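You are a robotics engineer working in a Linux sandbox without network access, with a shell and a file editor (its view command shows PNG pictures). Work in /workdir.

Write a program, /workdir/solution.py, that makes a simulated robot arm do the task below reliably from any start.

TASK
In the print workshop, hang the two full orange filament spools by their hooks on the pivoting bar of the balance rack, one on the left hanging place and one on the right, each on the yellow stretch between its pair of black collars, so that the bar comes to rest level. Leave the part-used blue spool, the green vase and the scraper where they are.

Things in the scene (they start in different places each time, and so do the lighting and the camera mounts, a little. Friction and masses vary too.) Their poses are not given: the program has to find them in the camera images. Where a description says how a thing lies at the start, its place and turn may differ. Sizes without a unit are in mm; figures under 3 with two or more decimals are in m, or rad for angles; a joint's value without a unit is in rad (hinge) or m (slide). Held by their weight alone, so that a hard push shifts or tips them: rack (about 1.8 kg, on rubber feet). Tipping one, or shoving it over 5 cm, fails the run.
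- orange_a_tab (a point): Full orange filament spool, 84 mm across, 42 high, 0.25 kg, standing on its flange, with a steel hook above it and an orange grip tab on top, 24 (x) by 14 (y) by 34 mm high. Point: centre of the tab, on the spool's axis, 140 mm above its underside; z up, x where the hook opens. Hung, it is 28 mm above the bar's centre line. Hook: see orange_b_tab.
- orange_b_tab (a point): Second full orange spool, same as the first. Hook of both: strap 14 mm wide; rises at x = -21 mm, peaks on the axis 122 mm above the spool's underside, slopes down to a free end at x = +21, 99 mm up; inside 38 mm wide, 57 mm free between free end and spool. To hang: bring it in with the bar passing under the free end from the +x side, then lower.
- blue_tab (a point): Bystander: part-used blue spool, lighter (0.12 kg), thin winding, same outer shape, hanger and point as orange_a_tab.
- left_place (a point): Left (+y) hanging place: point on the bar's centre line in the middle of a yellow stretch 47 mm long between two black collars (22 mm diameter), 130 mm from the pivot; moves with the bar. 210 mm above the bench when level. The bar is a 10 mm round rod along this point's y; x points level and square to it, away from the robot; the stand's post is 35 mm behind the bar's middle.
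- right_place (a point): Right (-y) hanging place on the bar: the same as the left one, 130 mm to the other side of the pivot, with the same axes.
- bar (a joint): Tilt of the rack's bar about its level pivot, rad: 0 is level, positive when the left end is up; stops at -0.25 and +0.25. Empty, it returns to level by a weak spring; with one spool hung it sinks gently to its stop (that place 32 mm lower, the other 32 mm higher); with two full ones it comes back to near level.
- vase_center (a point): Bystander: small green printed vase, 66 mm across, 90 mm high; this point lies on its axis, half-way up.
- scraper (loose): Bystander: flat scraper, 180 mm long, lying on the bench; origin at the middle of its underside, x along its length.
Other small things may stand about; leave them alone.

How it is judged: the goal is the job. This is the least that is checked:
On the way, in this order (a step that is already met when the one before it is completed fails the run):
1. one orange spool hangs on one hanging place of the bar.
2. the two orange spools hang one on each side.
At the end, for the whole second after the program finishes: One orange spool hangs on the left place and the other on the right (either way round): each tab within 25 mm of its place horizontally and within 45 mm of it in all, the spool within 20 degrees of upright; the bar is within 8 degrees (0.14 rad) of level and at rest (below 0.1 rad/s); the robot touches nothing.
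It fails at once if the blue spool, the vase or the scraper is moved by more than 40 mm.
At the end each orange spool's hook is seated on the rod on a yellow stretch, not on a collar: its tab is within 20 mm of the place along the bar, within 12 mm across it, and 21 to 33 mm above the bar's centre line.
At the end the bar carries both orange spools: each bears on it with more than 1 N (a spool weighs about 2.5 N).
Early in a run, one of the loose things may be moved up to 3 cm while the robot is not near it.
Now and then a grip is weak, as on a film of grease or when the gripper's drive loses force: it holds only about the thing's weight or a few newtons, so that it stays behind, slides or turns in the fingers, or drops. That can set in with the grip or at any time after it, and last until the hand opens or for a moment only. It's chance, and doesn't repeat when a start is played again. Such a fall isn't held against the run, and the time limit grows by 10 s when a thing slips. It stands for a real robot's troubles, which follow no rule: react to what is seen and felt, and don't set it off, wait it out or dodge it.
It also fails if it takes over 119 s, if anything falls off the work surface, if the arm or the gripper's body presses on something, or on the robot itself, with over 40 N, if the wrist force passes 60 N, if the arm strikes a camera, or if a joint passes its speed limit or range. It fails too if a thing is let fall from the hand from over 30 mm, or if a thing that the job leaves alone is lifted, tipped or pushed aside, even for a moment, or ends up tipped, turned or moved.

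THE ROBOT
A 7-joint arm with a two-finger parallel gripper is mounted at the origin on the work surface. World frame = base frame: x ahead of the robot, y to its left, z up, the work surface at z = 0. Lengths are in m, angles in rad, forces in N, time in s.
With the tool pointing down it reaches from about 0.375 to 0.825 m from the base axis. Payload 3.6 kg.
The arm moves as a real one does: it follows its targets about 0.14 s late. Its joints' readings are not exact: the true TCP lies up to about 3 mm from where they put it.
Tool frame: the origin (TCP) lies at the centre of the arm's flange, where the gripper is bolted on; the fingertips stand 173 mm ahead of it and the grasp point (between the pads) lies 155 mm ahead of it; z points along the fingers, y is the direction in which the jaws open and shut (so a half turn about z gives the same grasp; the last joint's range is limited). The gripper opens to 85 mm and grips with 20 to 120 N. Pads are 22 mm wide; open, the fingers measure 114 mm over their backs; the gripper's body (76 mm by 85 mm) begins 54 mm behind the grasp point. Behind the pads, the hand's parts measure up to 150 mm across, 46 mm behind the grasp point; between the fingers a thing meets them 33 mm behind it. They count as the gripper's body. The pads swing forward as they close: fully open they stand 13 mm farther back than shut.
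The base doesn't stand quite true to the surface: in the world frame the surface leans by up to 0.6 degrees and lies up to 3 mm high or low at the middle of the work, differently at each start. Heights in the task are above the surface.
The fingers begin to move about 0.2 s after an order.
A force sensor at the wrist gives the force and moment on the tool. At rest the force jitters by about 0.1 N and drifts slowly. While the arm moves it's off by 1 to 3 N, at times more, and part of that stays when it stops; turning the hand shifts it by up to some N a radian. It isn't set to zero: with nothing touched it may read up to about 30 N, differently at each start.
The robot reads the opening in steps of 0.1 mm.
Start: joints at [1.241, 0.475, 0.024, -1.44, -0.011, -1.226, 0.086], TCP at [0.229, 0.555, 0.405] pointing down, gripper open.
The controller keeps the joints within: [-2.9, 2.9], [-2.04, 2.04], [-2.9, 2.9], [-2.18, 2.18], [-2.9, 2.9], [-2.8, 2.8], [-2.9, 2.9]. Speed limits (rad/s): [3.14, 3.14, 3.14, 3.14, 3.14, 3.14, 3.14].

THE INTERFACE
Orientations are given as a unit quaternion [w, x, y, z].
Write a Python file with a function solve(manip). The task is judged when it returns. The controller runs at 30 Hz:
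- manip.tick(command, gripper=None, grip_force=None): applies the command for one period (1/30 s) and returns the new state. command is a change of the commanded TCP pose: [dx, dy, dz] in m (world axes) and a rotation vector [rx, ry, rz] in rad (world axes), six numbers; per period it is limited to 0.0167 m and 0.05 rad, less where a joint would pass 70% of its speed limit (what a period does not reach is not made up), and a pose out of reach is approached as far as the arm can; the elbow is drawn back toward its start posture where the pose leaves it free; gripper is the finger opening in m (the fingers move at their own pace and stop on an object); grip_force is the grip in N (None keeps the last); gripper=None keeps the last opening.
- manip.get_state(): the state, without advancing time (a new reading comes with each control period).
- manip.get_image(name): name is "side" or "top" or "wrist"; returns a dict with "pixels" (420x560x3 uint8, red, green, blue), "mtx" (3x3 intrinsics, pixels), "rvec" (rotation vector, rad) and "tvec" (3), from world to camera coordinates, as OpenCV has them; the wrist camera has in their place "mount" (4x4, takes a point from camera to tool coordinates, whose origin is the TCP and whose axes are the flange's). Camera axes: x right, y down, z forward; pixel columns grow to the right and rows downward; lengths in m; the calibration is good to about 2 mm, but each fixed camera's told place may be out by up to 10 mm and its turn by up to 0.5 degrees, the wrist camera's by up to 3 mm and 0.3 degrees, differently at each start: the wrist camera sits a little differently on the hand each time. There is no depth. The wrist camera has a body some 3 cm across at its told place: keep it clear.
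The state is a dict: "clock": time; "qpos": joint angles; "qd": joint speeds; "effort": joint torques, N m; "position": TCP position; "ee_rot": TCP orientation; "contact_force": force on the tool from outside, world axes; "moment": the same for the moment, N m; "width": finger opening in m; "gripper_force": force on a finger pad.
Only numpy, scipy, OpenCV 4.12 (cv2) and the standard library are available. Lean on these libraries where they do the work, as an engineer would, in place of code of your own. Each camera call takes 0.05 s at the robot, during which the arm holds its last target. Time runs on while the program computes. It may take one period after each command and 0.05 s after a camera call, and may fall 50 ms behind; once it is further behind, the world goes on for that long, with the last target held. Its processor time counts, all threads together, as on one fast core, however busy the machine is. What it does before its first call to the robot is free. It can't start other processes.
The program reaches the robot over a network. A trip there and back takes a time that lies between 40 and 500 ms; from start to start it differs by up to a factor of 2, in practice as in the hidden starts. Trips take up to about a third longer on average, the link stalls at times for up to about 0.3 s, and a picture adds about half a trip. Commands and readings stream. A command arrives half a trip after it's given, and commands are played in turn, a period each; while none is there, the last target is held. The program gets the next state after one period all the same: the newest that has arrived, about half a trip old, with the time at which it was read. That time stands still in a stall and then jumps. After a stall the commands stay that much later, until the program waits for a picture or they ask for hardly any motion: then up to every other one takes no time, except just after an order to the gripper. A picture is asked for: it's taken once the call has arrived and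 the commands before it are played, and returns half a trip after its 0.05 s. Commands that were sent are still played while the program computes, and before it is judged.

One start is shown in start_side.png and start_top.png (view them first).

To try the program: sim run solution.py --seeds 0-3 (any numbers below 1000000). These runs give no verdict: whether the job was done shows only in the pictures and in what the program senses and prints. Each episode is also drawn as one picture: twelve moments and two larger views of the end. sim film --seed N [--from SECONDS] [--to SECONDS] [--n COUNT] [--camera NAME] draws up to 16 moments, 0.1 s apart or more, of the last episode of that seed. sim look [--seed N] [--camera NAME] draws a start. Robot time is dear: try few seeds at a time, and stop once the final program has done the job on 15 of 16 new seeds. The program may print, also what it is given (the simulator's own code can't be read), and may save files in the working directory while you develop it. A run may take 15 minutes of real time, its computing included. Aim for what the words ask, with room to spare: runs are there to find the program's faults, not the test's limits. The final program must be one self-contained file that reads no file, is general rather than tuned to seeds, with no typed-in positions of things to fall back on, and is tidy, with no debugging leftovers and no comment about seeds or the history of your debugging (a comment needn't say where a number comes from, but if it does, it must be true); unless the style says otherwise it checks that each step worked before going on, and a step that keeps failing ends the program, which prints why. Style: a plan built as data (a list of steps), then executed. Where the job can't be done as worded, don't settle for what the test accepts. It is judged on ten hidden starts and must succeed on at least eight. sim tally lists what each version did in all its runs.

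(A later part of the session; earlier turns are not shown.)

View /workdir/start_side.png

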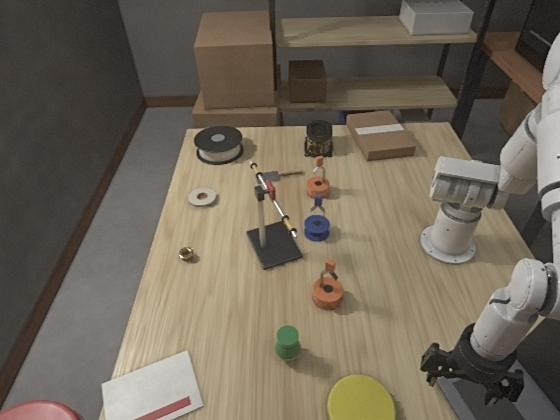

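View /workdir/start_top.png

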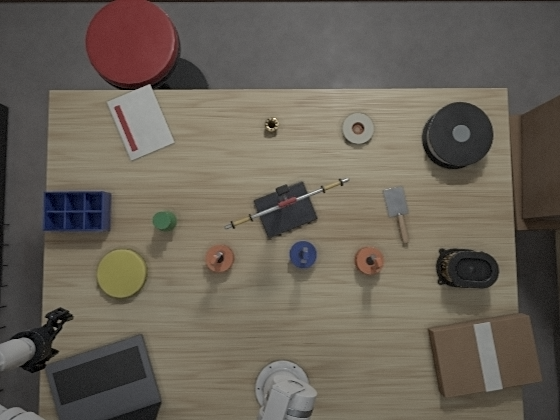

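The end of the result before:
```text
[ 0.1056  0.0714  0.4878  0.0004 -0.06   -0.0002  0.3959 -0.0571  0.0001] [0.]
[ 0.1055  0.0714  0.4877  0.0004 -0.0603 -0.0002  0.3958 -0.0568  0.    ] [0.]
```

```bash
cd /workdir; cat > dev/p1_vision.py <<'E'
"""Hang the two orange spools on the balance rack, one on each side.

Things are found by fitting their drawn outlines to colour maps of the camera
pictures. The job is a list of steps (see PLAN); every step checks its own
result, and a failed step hands over to a recovery list.

A spool's pose is [x, y, z, yaw, roll, pitch] of its tab, the rack's is
[x, y, z, yaw, tilt] of the middle of its bar, and the hand's is
[x, y, z, yaw, lean] of its grasp point (lean: about the jaw axis, 0 is down).
"""
from collections import Counter, namedtuple
from itertools import product

import cv2
import numpy as np
from scipy.optimize import approx_fprime, least_squares
from scipy.spatial.transform import Rotation

cv2.setNumThreads(1)

# Spool, in the frame of its tab.
TAB_HEIGHT = 0.140
TAB_HALF = np.array([0.012, 0.007, 0.017])
SPOOL_RADIUS = 0.042
FLANGE_Z = -0.098
HOOK_X, HOOK_PEAK_Z, HOOK_END_Z = 0.021, -0.018, -0.041
HUNG_HEIGHT = 0.028          # tab above the bar when the hook is seated
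THREAD_HEIGHT = 0.064        # tab above the bar when the bar passes under the free end
VASE_RADIUS, VASE_HEIGHT = 0.033, 0.090

# Rack.
BAR_HEIGHT = 0.210
BAR_STOP = 0.25
PLACE_Y = 0.130
STRETCH_HALF = 0.0235
LEFT, RIGHT = 1, -1

# Hand.
GRASP_Z = 0.155
CAMERA_X = 0.084
RATE = 30
UP = np.array([0.0, 0.0, 1.0])


class StepFailed(Exception):
    """A step's check did not pass."""


# ---------------------------------------------------------------- geometry

def frame(rotation, origin):
    matrix = np.eye(4)
    matrix[:3, :3] = rotation.as_matrix()
    matrix[:3, 3] = origin
    return matrix


def transform(matrix, points):
    return np.asarray(points) @ matrix[:3, :3].T + matrix[:3, 3]


def heading(yaw):
    return np.array([np.cos(yaw), np.sin(yaw), 0.0])


def wrap(angle):
    return (angle + np.pi) % (2 * np.pi) - np.pi


def ramp(value, low, high):
    return np.clip((value - low) / (high - low), 0, 1)


def spool_frame(pose):
    return frame(Rotation.from_euler("ZXY", pose[3:]), pose[:3])


def spool_pose(matrix):
    return np.r_[matrix[:3, 3], Rotation.from_matrix(matrix[:3, :3]).as_euler("ZXY")]


def standing_at(xy, yaw=0.0):
    return np.array([xy[0], xy[1], TAB_HEIGHT, yaw, 0.0, 0.0])


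def bar_frame(rack):
    return frame(Rotation.from_euler("ZX", rack[3:]), rack[:3])


def on_bar(rack, along, tilt=None):
    """Point of the bar's centre line, at the bar's present tilt or a given one."""
    pose = rack if tilt is None else np.r_[rack[:4], tilt]
    return transform(bar_frame(pose), [0, along, 0])


def hand_rotation(pose):
    return Rotation.from_euler("ZXY", [pose[3], np.pi, pose[4]])


def flange_frame(pose):
    rotation = hand_rotation(pose)
    return frame(rotation, pose[:3] - rotation.apply([0, 0, GRASP_Z]))


def box(half, centre=(0, 0, 0)):
    return np.array(list(product((-1, 1), repeat=3))) * half + centre


def cylinder(radius, start, end, axis=2):
    """Rim points of a cylinder along a coordinate axis."""
    angles = np.linspace(0, 2 * np.pi, 32, endpoint=False)
    rim = radius * np.c_[np.cos(angles), np.sin(angles)]
    return np.vstack([np.insert(rim, axis, level, axis=1) for level in (start, end)])


def strap(start, end):
    """Corners of a piece of the hook between two (x, z) points."""
    return np.vstack([box([0.001, 0.007, 0.001], [x, 0, z]) for x, z in (start, end)])


# ------------------------------------------------------------------ vision
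# A shape is a list of (points of a convex part, shade), lowest part first.

RISER = strap((-HOOK_X, FLANGE_Z), (-HOOK_X, HOOK_END_Z))
BODY_SHAPE = [(cylinder(SPOOL_RADIUS, -TAB_HEIGHT, FLANGE_Z), 1.0),
              (cylinder(0.014, FLANGE_Z, FLANGE_Z), 0.0)]
HEAD_SHAPE = [(strap((-HOOK_X, HOOK_END_Z), (0, HOOK_PEAK_Z)), 0.0),
              (strap((HOOK_X, HOOK_END_Z), (0, HOOK_PEAK_Z)), 0.0),
              (box(TAB_HALF), 1.0)]
SPOOL_SHAPE = BODY_SHAPE + [(RISER, 0.6)] + HEAD_SHAPE    # the riser mirrors the flange
VASE_SHAPE = [(cylinder(VASE_RADIUS - 0.004, -VASE_HEIGHT / 2, VASE_HEIGHT / 2), 1.0)]
STRETCHES = [(cylinder(0.005, y - STRETCH_HALF, y + STRETCH_HALF, axis=1), 1.0)
             for y in (-PLACE_Y, PLACE_Y)]
COLLARS = [(cylinder(0.011, y + end * STRETCH_HALF, y + end * (STRETCH_HALF + 0.006), axis=1), 0.0)
           for y in (-PLACE_Y, PLACE_Y) for end in (-1, 1)]
ROD = [(cylinder(0.005, -0.178, 0.178, axis=1), 0.0)]


def placed(shape, matrix):
    return [(transform(matrix, points), shade) for points, shade in shape]


def draw_spool(pose, view):
    return placed(SPOOL_SHAPE, spool_frame(pose))


def draw_vase(pose, view):
    return [(points + pose, shade) for points, shade in VASE_SHAPE]


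def draw_bar(rack, view):
    """The yellow stretches, each between its far and its near collar."""
    parts = placed(STRETCHES + COLLARS, bar_frame(rack))
    return sorted(parts, key=lambda part: -np.linalg.norm(part[0].mean(0) - view.eye))


class View:
    """A picture as soft colour maps, with its camera's place."""

    SUPERSAMPLE = 3

    def __init__(self, image, camera_to_world, blind=()):
        self.intrinsics = np.asarray(image["mtx"])
        self.to_world = camera_to_world
        self.to_camera = np.linalg.inv(camera_to_world)
        self.eye = camera_to_world[:3, 3]
        self.blind = list(blind)
        self.log_colour = np.log(image["pixels"].astype(np.float32) + 12)
        self.size = np.array(self.log_colour.shape[1::-1])
        red, green, blue = cv2.split(self.log_colour)
        # Hues are taken relative to the bench, the commonest warm surface in view.
        redness, warmth = red - green, green - blue
        bench = (redness + warmth > 0.22) & (redness < 0.33) & (green > np.log(70))
        bench[::2] = False
        redness -= np.median(redness[bench])
        warmth -= np.median(warmth[bench])
        self.maps = {
            "orange": ramp(redness, 0.06, 0.20) * ramp(redness - warmth, 0.50, 0.35),
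            "red": ramp(redness - warmth, 0.20, 0.35),
            "yellow": ramp(warmth - redness, 0.03, 0.22) * ramp(redness, -0.30, -0.20),
            "blue": ramp(warmth, -0.35, -0.55),
            "green": ramp(redness, -0.20, -0.35) * ramp(warmth, -0.25, -0.15),
        }

    def project(self, points):
        local = transform(self.to_camera, points) @ self.intrinsics.T
        return local[..., :2] / np.maximum(local[..., 2:], 0.02)

    def at_height(self, pixel, height):
        ray = self.to_world[:3, :3] @ np.linalg.solve(self.intrinsics, [*pixel, 1.0])
        return self.eye + ray * (height - self.eye[2]) / ray[2]

    def window(self, shape, margin):
        """Pixel corners (low, high) of the picture's part around a shape."""
        pixels = self.project(np.vstack([points for points, _ in shape]))
        low = np.clip(pixels.min(0) - margin, 0, self.size - 2).astype(int)
        return low, np.clip(pixels.max(0) + margin, low + 2, self.size).astype(int)

    @staticmethod
    def crop(picture, window):
        (left, top), (right, bottom) = window
        return picture[top:bottom, left:right]

    def render(self, shape, window):
        low, high = window
        canvas = np.zeros(self.SUPERSAMPLE * (high - low)[::-1], np.uint8)
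        for points, shade in shape:
            pixels = (self.project(points) - low + 0.5) * self.SUPERSAMPLE - 0.5
            outline = cv2.convexHull(np.round(pixels * 16).astype(np.int32))
            cv2.fillConvexPoly(canvas, outline, round(255 * shade), cv2.LINE_8, 4)
        small = cv2.resize(canvas, tuple(high - low), interpolation=cv2.INTER_AREA)
        return small.astype(np.float32) / 255

    def unhidden(self, window, hiders=()):
        """1 where neither the fingers nor the given parts are in the way."""
        cover = self.render([(points, 1.0) for points, _ in [*self.blind, *hiders]], window)
        return 1 - cv2.dilate(cover, np.ones((5, 5), np.uint8))


Fit = namedtuple("Fit", "pose match cost")


def fit(views, colour, draw, start, spread, hiders=(), blurs=(4.0, 1.2)):
    """Pose near `start` whose drawing best matches a colour map in all views.

    `spread` is the expected error of each pose entry (0 holds it fixed); `match`
    is the share of the drawn colour that the pictures show.
    """
    start, spread = np.asarray(start, float), np.asarray(spread, float)
    free = spread > 0
    probe = np.where(np.arange(len(start)) < 3, 0.001, 0.03)[free]
    if draw is draw_bar:
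        probe = np.minimum(probe, 0.008)
    windows = [view.window(draw(start, view), 18) for view in views]
    weights = [view.unhidden(window, hiders) for view, window in zip(views, windows)]
    seen = [view.crop(view.maps[colour], window) * weight
            for view, window, weight in zip(views, windows, weights)]

    def pose_of(steps):
        pose = start.copy()
        pose[free] += steps * probe
        return pose

    def drawn(steps):
        return [view.render(draw(pose_of(steps), view), window) * weight
                for view, window, weight in zip(views, windows, weights)]

    def residuals(steps, blur):
        errors = [cv2.GaussianBlur(model - real, (0, 0), blur)[::2, ::2].ravel()
                  for model, real in zip(drawn(steps), seen)]
        return np.concatenate(errors + [steps * probe / spread[free]])

    steps = np.zeros(free.sum())
    for blur in blurs:
        result = least_squares(
            residuals, steps, lambda x, blur: approx_fprime(x - 0.1, residuals, 0.5, blur),
            args=(blur,), x_scale=10.0, ftol=3e-3, max_nfev=8)
        steps = result.x
    models = drawn(steps)
    shown = sum(np.minimum(model, real).sum() for model, real in zip(models, seen))
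    return Fit(pose_of(steps), shown / max(sum(model.sum() for model in models), 50), result.cost)


def search(view, colour, draw, guess, reach):
    """Shift `guess` sideways by up to about `reach` to where the picture shows its colour."""
    shape = draw(guess, view)
    centre = shape[0][0].mean(0)
    margin = int(reach * view.intrinsics[0, 0] / np.linalg.norm(centre - view.eye))
    low, high = window = view.window(shape, 6)
    template = view.render(shape, window) - 0.3
    padded = np.pad(view.maps[colour], margin)
    scores = cv2.matchTemplate(view.crop(padded, (low, high + 2 * margin)), template, cv2.TM_CCORR)
    shift = np.array(cv2.minMaxLoc(scores)[3]) - margin
    found = np.array(guess, float)
    found[:3] += view.at_height(view.project(centre) + shift, centre[2]) - centre
    return found


def find_discs(view, colour, radius, height, count):
    """Places within the arm's reach where the top view best shows a disc of a colour."""
    pixels = radius * view.intrinsics[0, 0] / (view.eye[2] - height)
    extent = int(1.4 * pixels)
    distance = np.hypot(*np.mgrid[-extent:extent + 1, -extent:extent + 1])
    disc, ring = distance < pixels, (distance > 1.15 * pixels) & (distance < extent)
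    scores = cv2.filter2D(view.maps[colour], -1, disc / disc.sum() - ring / ring.sum())
    found = []
    while len(found) < count:
        _, best, _, pixel = cv2.minMaxLoc(scores)
        if best < 0.3:
            break
        cv2.circle(scores, pixel, int(1.6 * pixels), 0, -1)
        point = view.at_height(pixel, height)
        if point[0] > 0.15 and 0.25 < np.hypot(*point[:2]) < 0.9:
            found.append(point[:2])
    return found


def find_rack(view):
    """The level bar in the top view: a red hub with a yellow stretch to either side."""
    _, _, stats, centres = cv2.connectedComponentsWithStats((view.maps["red"] > 0.5).astype(np.uint8))
    yellow = cv2.blur(view.maps["yellow"], (3, 3))
    along = PLACE_Y + np.linspace(-0.018, 0.018, 7)
    best_score, best = 0.1, None
    for centre in centres[(stats[:, cv2.CC_STAT_AREA] > 10) & (stats[:, cv2.CC_STAT_AREA] < 500)]:
        hub = view.at_height(centre, BAR_HEIGHT)
        for yaw in np.radians(np.arange(-80, 81)):
            offsets = np.multiply.outer([-along, along], heading(yaw + np.pi / 2))
            pixels = view.project(hub + offsets).astype(np.float32)
            score = cv2.remap(yellow, pixels, None, cv2.INTER_LINEAR).mean(1).min()
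            if score > best_score:
                best_score, best = score, np.r_[hub, yaw, 0.0]
    return best


def riser_evidence(view, pose, hiders):
    """Pixels that speak for the riser being where `pose` has it, less those for a half turn."""
    window = view.window(draw_spool(pose, view), 2)
    weight = view.unhidden(window, hiders)
    top = [(cylinder(SPOOL_RADIUS - 0.002, FLANGE_Z, FLANGE_Z), 1.0), BODY_SHAPE[1]]
    head = [(points, 0.0) for points, _ in HEAD_SHAPE]
    flange = view.render(placed(top + head, spool_frame(pose)), window) * weight
    flange = cv2.erode(flange, np.ones((3, 3), np.uint8))
    if (flange > 0.9).sum() < 100:
        return 0.0
    colours = view.crop(view.log_colour, window)
    contrast = np.abs(colours - np.median(colours[flange > 0.9], axis=0)).max(2)
    steel = 2 * ramp(contrast, 0.08, 0.28) - 1
    here, opposite = (view.render(placed([(RISER, 1.0)], spool_frame(pose + [0, 0, 0, turn, 0, 0])), window)
                      for turn in (0, np.pi))
    return float((steel * flange * (here - opposite)).sum())
E
cat > dev/t1.py <<'E'
import sys,pickle,time; sys.path.insert(0,'dev')
from p1_vision import *
np.set_printoptions(precision=4,suppress=True,linewidth=150)
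log,ims=pickle.load(open('dev/d/probe.pkl','rb'))
def mk(i):
    n,im,s=ims[i]
    if n=='wrist':
        q=s['ee_rot']; T=frame(Rotation.from_quat([*q[1:],q[0]]),s['position'])@im['mount']
    else: T=np.linalg.inv(frame(Rotation.from_rotvec(im['rvec']),im['tvec']))
    v=View(im,T); v.px=im['pixels']; return v
def overlay(v,shape,S=4,margin=12):
    lo,hi=v.window(shape,margin); im=cv2.resize(v.crop(v.px,(lo,hi))[...,::-1],None,fx=S,fy=S,interpolation=cv2.INTER_CUBIC)
    for p,_ in shape:
        cv2.polylines(im,[cv2.convexHull(np.round(((v.project(p)-lo+.5)*S-.5)).astype(np.int32))],True,(255,255,0),1)
    return cv2.resize(im,(420,int(420*im.shape[0]/im.shape[1]))) if 0 else im
def sheet(ts,W=1700,name='m.png'):
    x=y=h=0;out=np.zeros((4000,W,3),np.uint8)
    for t in ts:
        t=t[:,:W]
        if x+t.shape[1]>W: x=0;y+=h;h=0
        out[y:y+t.shape[0],x:x+t.shape[1]]=t;x+=t.shape[1];h=max(h,t.shape[0])
    cv2.imwrite(name,out[:y+h])
if __name__=='__main__':
  t=time.process_time(); top=mk(0); print(time.process_time()-t)
  sp=find_discs(top,'orange',.042,.042,2); rack=find_rack(top); print(sp,rack,find_discs(top,'blue',.042,.042,1),find_discs(top,'green',.03,.06,1),time.process_time()-t)
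  ts=[]
  for i,k in [(4,0),(5,0),(6,0),(5,1),(6,1)]:
    xy=sorted(sp,key=lambda p:-p[1])[k]
    v=mk(i); t=time.process_time()
    g=search(v,'orange',draw_spool,standing_at(xy),.045)
    fs=[fit([v],'orange',draw_spool,g+[0,0,0,y,0,0],[.02,.02,0,3,0,0],blurs=(2.,)) for y in np.arange(4)*np.pi/4]
    f=min(fs,key=lambda f:f.cost)
    e=riser_evidence(v,f.pose,[])
    f=fit([v],'orange',draw_spool,f.pose+[0,0,0,np.pi*(e<0),0,0],[.02,.02,.005,1,.03,.03],blurs=(1.2,))
    print(i,k,g[:2],f,e,riser_evidence(v,f.pose,[]),[round(x.cost) for x in fs],time.process_time()-t)
    ts.append(overlay(v,draw_spool(f.pose,v)))
  for i in (5,6):
    v=mk(i);f=fit([v],'yellow',draw_bar,rack,[.02,.02,.005,.02,0]);print(f)
    ts.append(overlay(v,draw_bar(f.pose,v)+placed(ROD,bar_frame(f.pose)),3))
  f=fit([top],'yellow',draw_bar,rack,[.02,.02,0,.05,0],blurs=(1.2,));print(f)
  B=[(box([.0625,.08,.006],[-.01,0,-.2]),0),(box([.015,.015,.02],[.035,0,0]),0),(box([.006,.028,.03]),0)]
  ts.append(overlay(top,draw_bar(f.pose,top)+placed(ROD+B,bar_frame(f.pose)),5))
  v=mk(1);ts.append(overlay(v,draw_bar(f.pose,v)+placed(ROD+B,bar_frame(f.pose)),5))
  sheet(ts)
  # layouts
  for n in list(range(1,7))+list(range(9,33)):
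    im=dict(ims[0][1]); im['pixels']=cv2.imread(f'pics/look_{n}.png')[...,::-1].copy()
    v=View(im,top.to_world); sp=find_discs(v,'orange',.042,.042,3); r=find_rack(v); b=find_discs(v,'blue',.042,.042,2); g=find_discs(v,'green',.03,.06,2)
    Ti=np.linalg.inv(bar_frame(r)); L=lambda ps:[(transform(Ti,[*p,0])[:2]*1000).round().astype(int).tolist() for p in ps]
    print(n if n<7 else n+1,r[[0,1,3]].round(2),'or',L(sp),[round(float(np.hypot(*p)),2) for p in sp],'blue',L(b),'vase',L(g))
E
python3 dev/t1.py
```

View /workdir/m.png

```text
0.02099472400000013
[array([ 0.4315, -0.0508]), array([ 0.3958, -0.2701])] [ 0.5967 -0.1393  0.21   -0.4189  0.    ] [array([0.504 , 0.1633])] [array([0.5482, 0.3825])] 0.058391046999999974
4 0 [ 0.4337 -0.0404] Fit(pose=array([ 0.4344, -0.0409,  0.1397,  1.3045,  0.0071, -0.0007]), match=np.float32(0.9640841), cost=np.float64(7.742786949195427)) 125.9710693359375 125.75906372070312 [62, 5, 5, 55] 0.07773154999999998
5 0 [ 0.4311 -0.0409] Fit(pose=array([ 0.4316, -0.0418,  0.1398,  1.3883,  0.0097, -0.0034]), match=np.float32(0.9529034), cost=np.float64(6.361169324610908)) 95.86904907226562 102.62751770019531 [34, 5, 4, 26] 0.12178285999999994
6 0 [ 0.4311 -0.0397] Fit(pose=array([ 0.4306, -0.0393,  0.1398,  1.4011,  0.0026,  0.0023]), match=np.float32(0.95111954), cost=np.float64(17.40583274240141)) 578.6192016601562 566.655029296875 [84, 13, 13, 124] 0.1613642660000001
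5 1 [ 0.3879 -0.2777] Fit(pose=array([ 0.3885, -0.2779,  0.1395, -0.186 ,  0.0034,  0.0074]), match=np.float32(0.9423218), cost=np.float64(10.955077514374702)) 283.05474853515625 286.96868896484375 [7, 13, 48, 9] 0.15088449400000004
6 1 [ 0.3873 -0.2781] Fit(pose=array([ 0.3883, -0.2786,  0.1399, -0.1077,  0.009 ,  0.007 ]), match=np.float32(0.9616943), cost=np.float64(11.441948382657523)) 382.576171875 428.5985107421875 [9, 59, 89, 10] 0.1149980020000001
Fit(pose=array([ 0.5843, -0.1341,  0.2187, -0.4078,  0.    ]), match=np.float32(0.9697905), cost=np.float64(5.80665349339314))
Fit(pose=array([ 0.5809, -0.1367,  0.2167, -0.3892,  0.    ]), match=np.float32(0.9838154), cost=np.float64(5.484587674928063))
Fit(pose=array([ 0.5914, -0.1362,  0.21  , -0.4139,  0.    ]), match=np.float32(0.6771584), cost=np.float64(1.1685489404657505))
1 [ 0.66  0.04 -0.23] or [[-142, -194], [-236, 219]] [0.49, 0.56] blue [[-237, -121], [-232, 600]] vase [[-165, 303]]
2 [ 0.67  0.05 -0.03] or [[-174, 42], [-236, 172]] [0.5, 0.49] blue [[-186, -241], [-134, 527]] vase [[-114, 282]]
3 [ 0.61 -0.17 -0.4 ] or [[-136, 242], [-163, 98]] [0.59, 0.5] blue [[-103, -145], [-343, 735]] vase [[-182, 469]]
Traceback (most recent call last):
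  File "/workdir/dev/t1.py", line 49, in <module>
    Ti=np.linalg.inv(bar_frame(r)); L=lambda ps:[(transform(Ti,[*p,0])[:2]*1000).round().astype(int).tolist() for p in ps]
                     ~~~~~~~~~^^^
  File "/workdir/dev/p1_vision.py", line 87, in bar_frame
    return frame(Rotation.from_euler("ZX", rack[3:]), rack[:3])
                                           ~~~~^^^^
TypeError: 'NoneType' object is not subscriptable
```

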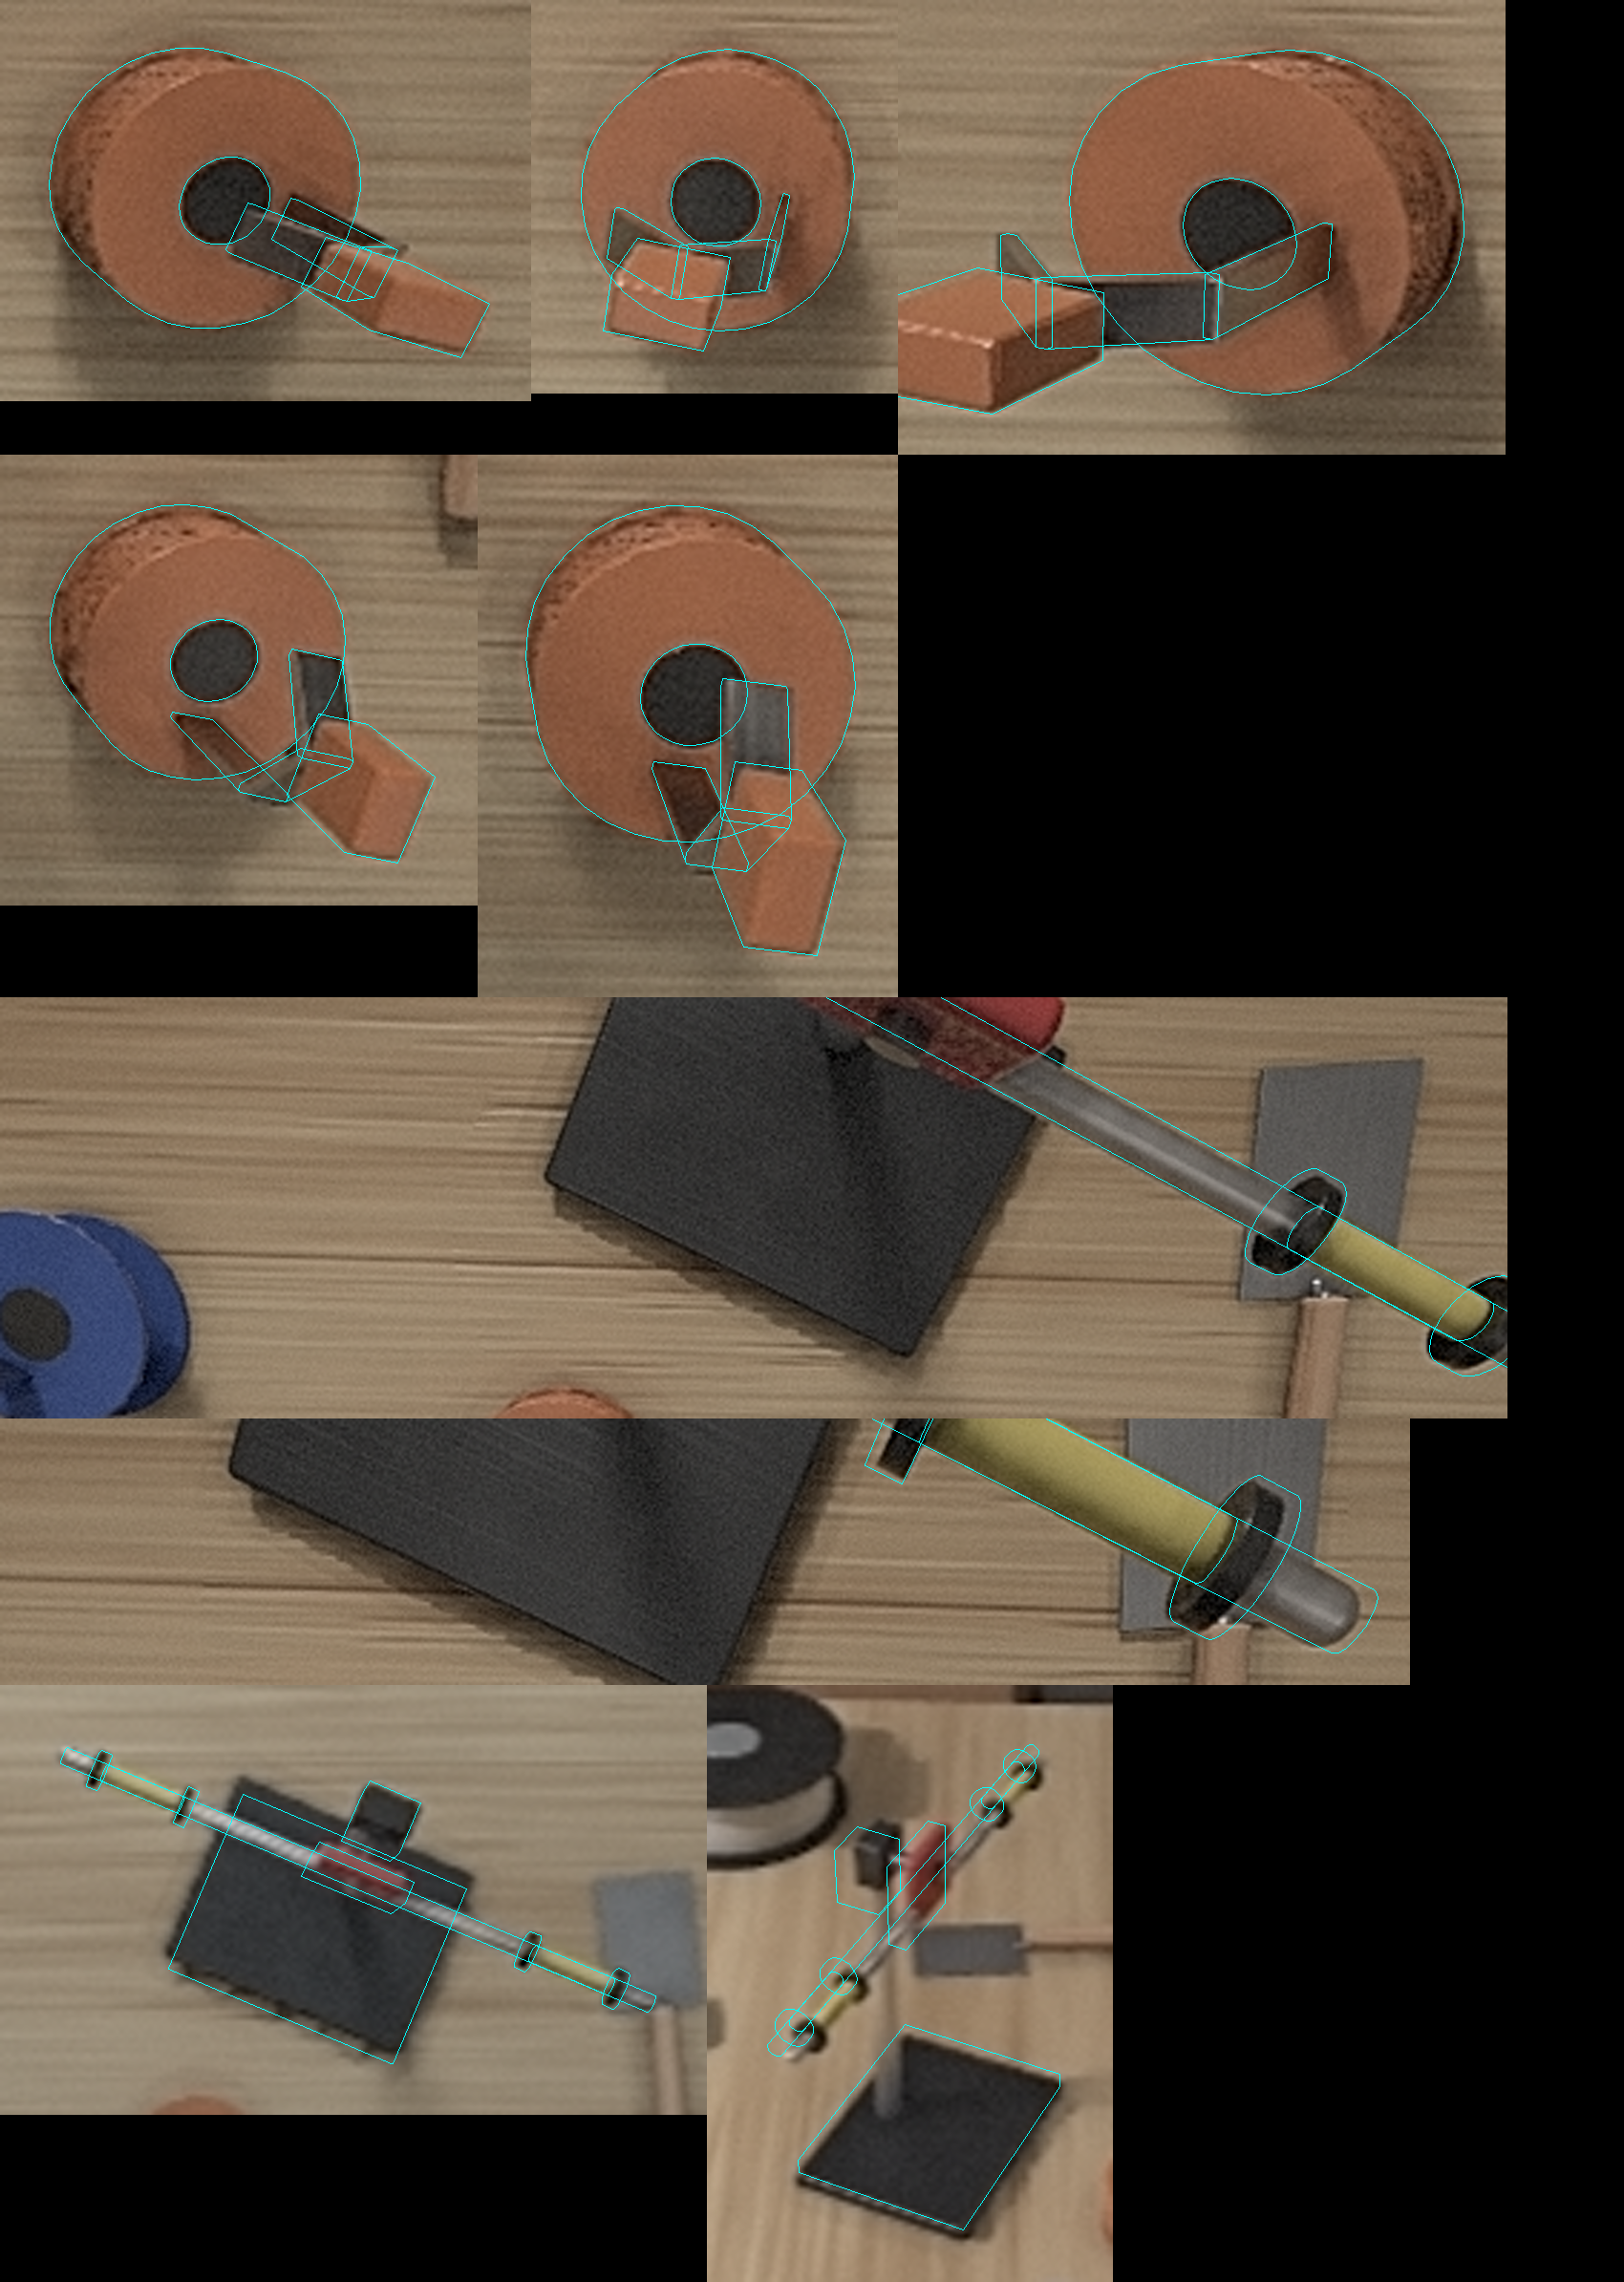

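```bash
cd /workdir; cat > dev/t2.py <<'E'
from t1 import *
top=mk(0); ts=[]
for n in list(range(1,7))+list(range(9,33)):
    im=dict(ims[0][1]); im['pixels']=cv2.imread(f'pics/look_{n}.png')[...,::-1].copy()
    v=View(im,top.to_world); r=find_rack(v)
    if r is None:
        print(n,'none'); ts.append(cv2.resize(np.hstack([im['pixels'][120:260,180:400,::-1]]+[cv2.cvtColor((v.maps[k][120:260,180:400]*255).astype(np.uint8),8) for k in('red','yellow')]),None,fx=2.5,fy=2.5));continue
    sp=find_discs(v,'orange',.042,.042,3);b=find_discs(v,'blue',.042,.042,1); g=find_discs(v,'green',.03,.06,2)
    Ti=np.linalg.inv(bar_frame(r)); L=lambda ps:[(transform(Ti,[*p,0])[:2]*1000).round().astype(int).tolist() for p in ps]
    print(n if n<7 else n+1,r[[0,1,3]].round(2),'or',L(sp),[round(float(np.hypot(*p)),2) for p in sp],'blue',L(b),'vase',L(g))
if ts: sheet(ts)
E
python3 dev/t2.py
```

View /workdir/m.png

```text
1 [ 0.66  0.04 -0.23] or [[-142, -194], [-236, 219]] [0.49, 0.56] blue [[-237, -121]] vase [[-165, 303]]
2 [ 0.67  0.05 -0.03] or [[-174, 42], [-236, 172]] [0.5, 0.49] blue [[-186, -241]] vase [[-114, 282]]
3 [ 0.61 -0.17 -0.4 ] or [[-136, 242], [-163, 98]] [0.59, 0.5] blue [[-103, -145]] vase [[-182, 469]]
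4 none
5 [0.63 0.11 0.05] or [[-200, 13], [-206, -373]] [0.45, 0.53] blue [[-175, 180]] vase [[-37, 288]]
6 [0.6  0.08 0.  ] or [[-148, -96], [-203, 259]] [0.45, 0.52] blue [[-49, 609]] vase [[-35, 343]]
10 [ 0.71 -0.07 -0.07] or [[-160, 163], [-317, 272]] [0.57, 0.47] blue [[-185, -144]] vase [[-208, 432]]
11 [ 0.62  0.02 -0.42] or [[35, -293], [-326, 104]] [0.59, 0.44] blue [[-129, -137]] vase [[-207, 286]]
12 [ 0.62  0.01 -0.45] or [[-47, -208], [-341, 106]] [0.51, 0.44] blue [[-142, -22]] vase [[-177, 342]]
13 [0.62 0.04 0.07] or [[-147, 50], [-133, -200]] [0.48, 0.53] blue [[-29, 632]] vase [[-30, 324]]
14 [ 0.66 -0.14 -0.23] or [[-110, 184], [-173, 297]] [0.6, 0.59] blue [[-193, -126]] vase [[-162, 484]]
15 [0.66 0.13 0.23] or [[-145, -180], [-188, -334]] [0.56, 0.6] blue [[65, 526]] vase [[6, 229]]
16 [0.56 0.09 0.47] or [[-190, -254], [65, 208]] [0.55, 0.6] blue [[-167, -52]] vase [[56, 323]]
17 [ 0.72 -0.03  0.02] or [[-140, 270], [-321, -167]] [0.62, 0.45] blue [[-138, 696]] vase [[-117, 378]]
18 [ 0.57 -0.07 -0.12] or [[-141, -274], [-13, 259]] [0.52, 0.62] blue [[-193, -114]] vase [[-4, 413]]
18 none
20 [ 0.66 -0.07  0.14] or [[-103, 315], [-203, 47]] [0.56, 0.45] blue [[7, 779]] vase [[-101, 455]]
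20 none
22 [ 0.68 -0.06 -0.17] or [[-96, -155], [-249, -95]] [0.59, 0.43] blue [[-225, 188]] vase [[-226, 377]]
23 [ 0.68  0.06 -0.09] or [[-124, 152], [-177, -320]] [0.61, 0.53] blue [[-168, -114]] vase [[-102, 322]]
24 [ 0.6   0.01 -0.19] or [[-156, -136], [-72, -301]] [0.43, 0.54] blue [[-164, 115]] vase [[-134, 334]]
25 [0.68 0.   0.14] or [[-175, 58], [-269, 353]] [0.5, 0.48] blue [[-7, 670]] vase [[-59, 360]]
26 [ 0.6  -0.15 -0.47] or [[-138, -134], [-231, 151]] [0.46, 0.47] blue [[-395, 708]] vase [[-285, 470]]
27 [ 0.58 -0.03  0.33] or [[-142, -27], [59, 172]] [0.47, 0.6] blue [[-135, 120]] vase [[111, 396]]
27 none
29 [ 0.67 -0.09  0.21] or [[-96, 211], [-166, -145]] [0.54, 0.6] blue [[-235, 119]] vase [[-97, 485]]
30 [ 0.54 -0.1   0.28] or [[-157, -89], [78, 196]] [0.47, 0.57] blue [[190, 757]] vase [[147, 456]]
31 [ 0.68 -0.12 -0.21] or [[-238, 305], [-240, -43]] [0.56, 0.45] blue [[-230, -171]] vase [[-262, 433]]
32 [ 0.68 -0.05 -0.12] or [[-163, -79], [-203, 275]] [0.52, 0.57] blue [[-125, -196]] vase [[-198, 416]]
33 [0.68 0.02 0.09] or [[-179, -119], [-139, 220]] [0.52, 0.57] blue [[-233, -261]] vase [[-77, 361]]
```

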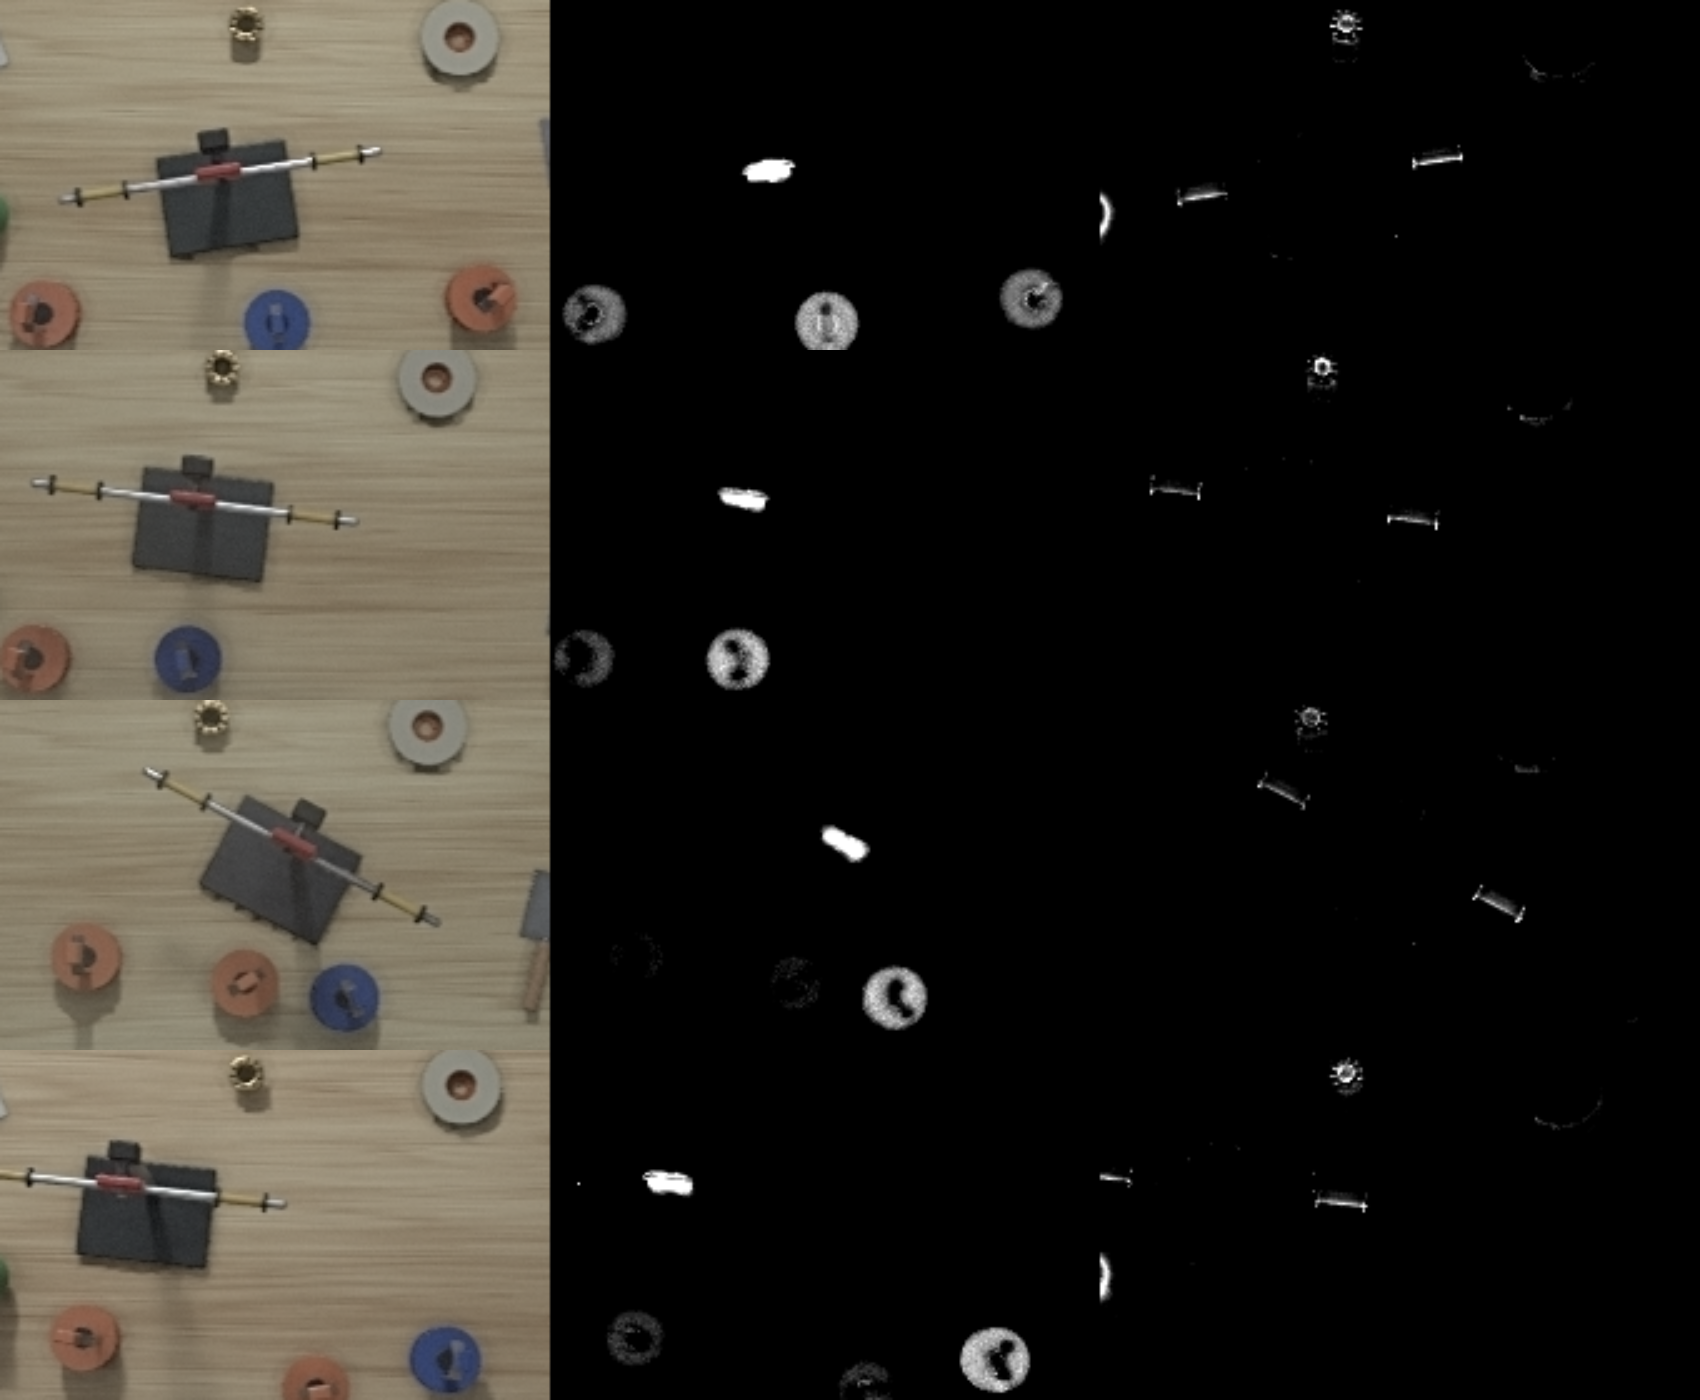

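```bash
cd /workdir; cat > dev/t3.py <<'E'
from t1 import *
top=mk(0); ts=[]
def find_rack(view):
    _, _, stats, centres = cv2.connectedComponentsWithStats((view.maps["red"] > 0.5).astype(np.uint8))
    dark = cv2.dilate(cv2.morphologyEx(view.log_colour[...,1], cv2.MORPH_BLACKHAT, np.ones((7,7),np.uint8)),np.ones((3,3),np.uint8))
    dark=cv2.blur(dark,(3,3))
    along = PLACE_Y + np.array([-.026,.026])
    best_score, best = 0.1, None; al=[]
    for centre in centres[(stats[:, cv2.CC_STAT_AREA] > 10) & (stats[:, cv2.CC_STAT_AREA] < 500)]:
        hub = view.at_height(centre, BAR_HEIGHT); b=0
        for yaw in np.radians(np.arange(-80, 81)):
            offsets = np.multiply.outer([-along, along], heading(yaw + np.pi / 2))
            pixels = view.project(hub + offsets).astype(np.float32)
            score = np.sort(cv2.remap(dark, pixels, None, cv2.INTER_LINEAR).ravel())[:2].mean(); b=max(b,score)
            if score > best_score:
                best_score, best = score, np.r_[hub, yaw, 0.0]
        al.append(round(float(b),2))
    return best,sorted(al)[-2:]
for n in list(range(1,7))+list(range(9,33)):
    im=dict(ims[0][1]); im['pixels']=cv2.imread(f'pics/look_{n}.png')[...,::-1].copy()
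    v=View(im,top.to_world); r,sc=find_rack(v)
    L=v.log_colour; ab=np.dstack([L[...,0]-L[...,1],L[...,1]-L[...,2]]); m=np.median(ab[100:330,120:440].reshape(-1,2),0); ab=ab-m
    def at(ps): 
        p=v.project(np.array(ps)).round().astype(int); return np.median(ab[p[:,1],p[:,0]],0).round(2)
    ring=lambda xy,z,r:[[xy[0]+r*np.cos(a),xy[1]+r*np.sin(a),z] for a in np.arange(20)*.314]
    b=[p for p in find_discs(v,'blue',.042,.042,3) if p[1]<.45]
    print(n if n<7 else n+1,sc,r[3].round(2),'bench',m.round(2),'y',at([on_bar(r,s*(.13+d)) for s in(1,-1) for d in np.linspace(-.015,.015,7)]),'red',at([on_bar(r,d) for d in np.linspace(-.015,.015,7)]),'or',*[at(ring(p,.042,.03)) for p in find_discs(v,'orange',.042,.042,2)],'blue',[at(ring(p,.042,.03)) for p in b],'g',at(ring(find_discs(v,'green',.03,.06,1)[0],.06,.015)))
E
python3 dev/t3.py | sed 's/array//g; s/, dtype=float32//g'
```

```text
1 [0.09, 1.01] -0.24 bench [0.05 0.17] y [-0.02  0.08] red [ 0.4  -0.16] or [0.28 0.04] [0.28 0.04] blue [([-0.25, -0.57])] g [-0.37  0.1 ]
2 [0.08, 0.86] -0.03 bench [0.07 0.15] y [-0.01  0.05] red [ 0.5  -0.15] or [0.26 0.08] [0.26 0.08] blue [([-0.23, -0.59])] g [-0.41  0.13]
3 [0.11, 0.7] -0.44 bench [0.08 0.15] y [0.01 0.07] red [ 0.38 -0.14] or [0.26 0.06] [0.25 0.06] blue [([-0.26, -0.55])] g [-0.44  0.15]
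4 [0.08, 0.64] 0.14 bench [0.06 0.16] y [0.   0.06] red [ 0.36 -0.15] or [0.31 0.05] [ 0.25 -0.  ] blue [([-0.23, -0.53])] g [-0.4   0.11]
5 [0.12, 1.07] 0.03 bench [0.08 0.14] y [-0.01  0.07] red [ 0.42 -0.14] or [0.3  0.06] [0.27 0.04] blue [([-0.22, -0.52])] g [-0.4   0.11]
6 [0.08, 0.65] -0.02 bench [0.09 0.14] y [-0.01  0.09] red [ 0.3  -0.11] or [0.2  0.07] [0.2  0.07] blue [([-0.18, -0.49])] g [-0.38  0.12]
10 [0.08, 0.65] -0.1 bench [0.08 0.14] y [-0.04  0.08] red [ 0.36 -0.12] or [0.24 0.05] [0.24 0.03] blue [([-0.22, -0.51])] g [-0.34  0.11]
11 [0.09, 0.55] -0.4 bench [0.07 0.15] y [-0.03  0.09] red [ 0.32 -0.14] or [0.28 0.05] [0.27 0.03] blue [([-0.25, -0.56])] g [-0.41  0.13]
12 [0.11, 0.98] -0.47 bench [0.06 0.16] y [-0.02  0.09] red [ 0.39 -0.16] or [0.26 0.07] [0.25 0.05] blue [([-0.24, -0.56])] g [-0.38  0.1 ]
13 [0.08, 0.79] 0.09 bench [0.09 0.13] y [-0.01  0.1 ] red [ 0.34 -0.1 ] or [0.21 0.08] [0.22 0.08] blue [] g [-0.37  0.13]
14 [0.1, 0.95] -0.23 bench [0.07 0.13] y [0.   0.08] red [ 0.4  -0.13] or [0.29 0.07] [0.28 0.07] blue [([-0.27, -0.55])] g [-0.4   0.14]
15 [0.08, 0.64] 0.24 bench [0.08 0.14] y [-0.02  0.09] red [ 0.31 -0.11] or [0.24 0.03] [0.24 0.03] blue [([-0.19, -0.47])] g [-0.33  0.09]
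16 [0.11, 1.06] 0.49 bench [0.06 0.15] y [-0.01  0.11] red [ 0.41 -0.14] or [0.3  0.04] [0.27 0.02] blue [([-0.26, -0.6 ])] g [-0.37  0.09]
17 [0.09, 0.74] 0.0 bench [0.06 0.13] y [-0.01  0.06] red [ 0.34 -0.11] or [0.27 0.04] [0.29 0.06] blue [([-0.18, -0.48])] g [-0.36  0.13]
18 [0.08, 0.99] -0.09 bench [0.09 0.14] y [-0.02  0.11] red [ 0.32 -0.13] or [0.26 0.09] [0.22 0.05] blue [([-0.34, -0.61])] g [-0.45  0.15]
19 [0.1, 0.84] -0.16 bench [0.06 0.16] y [0.02 0.06] red [ 0.29 -0.14] or [0.31 0.04] [0.25 0.02] blue [] g [-0.31  0.09]
20 [0.1, 0.92] 0.14 bench [0.08 0.15] y [-0.02  0.06] red [ 0.38 -0.15] or [0.26 0.08] [0.25 0.08] blue [] g [-0.44  0.13]
21 [0.09, 0.82] -0.49 bench [0.05 0.16] y [0.02 0.07] red [ 0.32 -0.12] or [0.25 0.04] [0.23 0.03] blue [([-0.17, -0.47])] g [-0.29  0.08]
22 [0.07, 1.13] -0.17 bench [0.07 0.14] y [0.   0.06] red [ 0.4  -0.13] or [0.26 0.09] [0.26 0.09] blue [([-0.25, -0.55])] g [-0.41  0.13]
23 [0.08, 0.89] -0.09 bench [0.05 0.16] y [-0.    0.06] red [ 0.35 -0.14] or [0.3  0.03] [0.31 0.03] blue [([-0.24, -0.58])] g [-0.39  0.12]
24 [0.07, 0.76] -0.21 bench [0.09 0.15] y [-0.01  0.08] red [ 0.31 -0.14] or [0.26 0.07] [0.23 0.06] blue [([-0.22, -0.52])] g [-0.42  0.11]
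25 [0.11, 0.58] 0.16 bench [0.08 0.12] y [0.   0.06] red [ 0.32 -0.1 ] or [0.26 0.05] [0.25 0.04] blue [] g [-0.29  0.06]
26 [0.13, 0.52] -0.51 bench [0.09 0.13] y [-0.04  0.08] red [ 0.35 -0.11] or [0.22 0.09] [0.21 0.08] blue [([-0.2 , -0.48])] g [-0.38  0.11]
27 [0.11, 0.91] 0.35 bench [0.08 0.14] y [-0.02  0.11] red [ 0.39 -0.14] or [0.28 0.05] [0.27 0.05] blue [([-0.25, -0.56])] g [-0.41  0.12]
28 [0.08, 0.68] -0.09 bench [0.08 0.16] y [0.01 0.05] red [ 0.34 -0.15] or [0.26 0.04] [0.28 0.06] blue [([-0.24, -0.56])] g [-0.41  0.1 ]
29 [0.12, 1.04] 0.23 bench [0.06 0.15] y [-0.02  0.07] red [ 0.41 -0.14] or [0.28 0.06] [0.3  0.08] blue [([-0.23, -0.57])] g [-0.43  0.15]
30 [0.1, 0.95] 0.31 bench [0.08 0.16] y [-0.01  0.1 ] red [ 0.37 -0.15] or [0.28 0.06] [0.25 0.05] blue [([-0.17, -0.47])] g [-0.32  0.08]
31 [0.1, 0.79] -0.23 bench [0.1  0.13] y [-0.02  0.05] red [ 0.51 -0.1 ] or [0.29 0.06] [0.29 0.06] blue [([-0.29, -0.58])] g [-0.44  0.13]
32 [0.11, 0.76] -0.1 bench [0.08 0.14] y [-0.01  0.1 ] red [ 0.36 -0.13] or [0.24 0.08] [0.23 0.07] blue [([-0.27, -0.55])] g [-0.41  0.12]
33 [0.08, 1.0] 0.05 bench [0.06 0.16] y [-0.02  0.07] red [ 0.37 -0.14] or [0.29 0.05] [0.28 0.04] blue [([-0.23, -0.56])] g [-0.41  0.13]
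```

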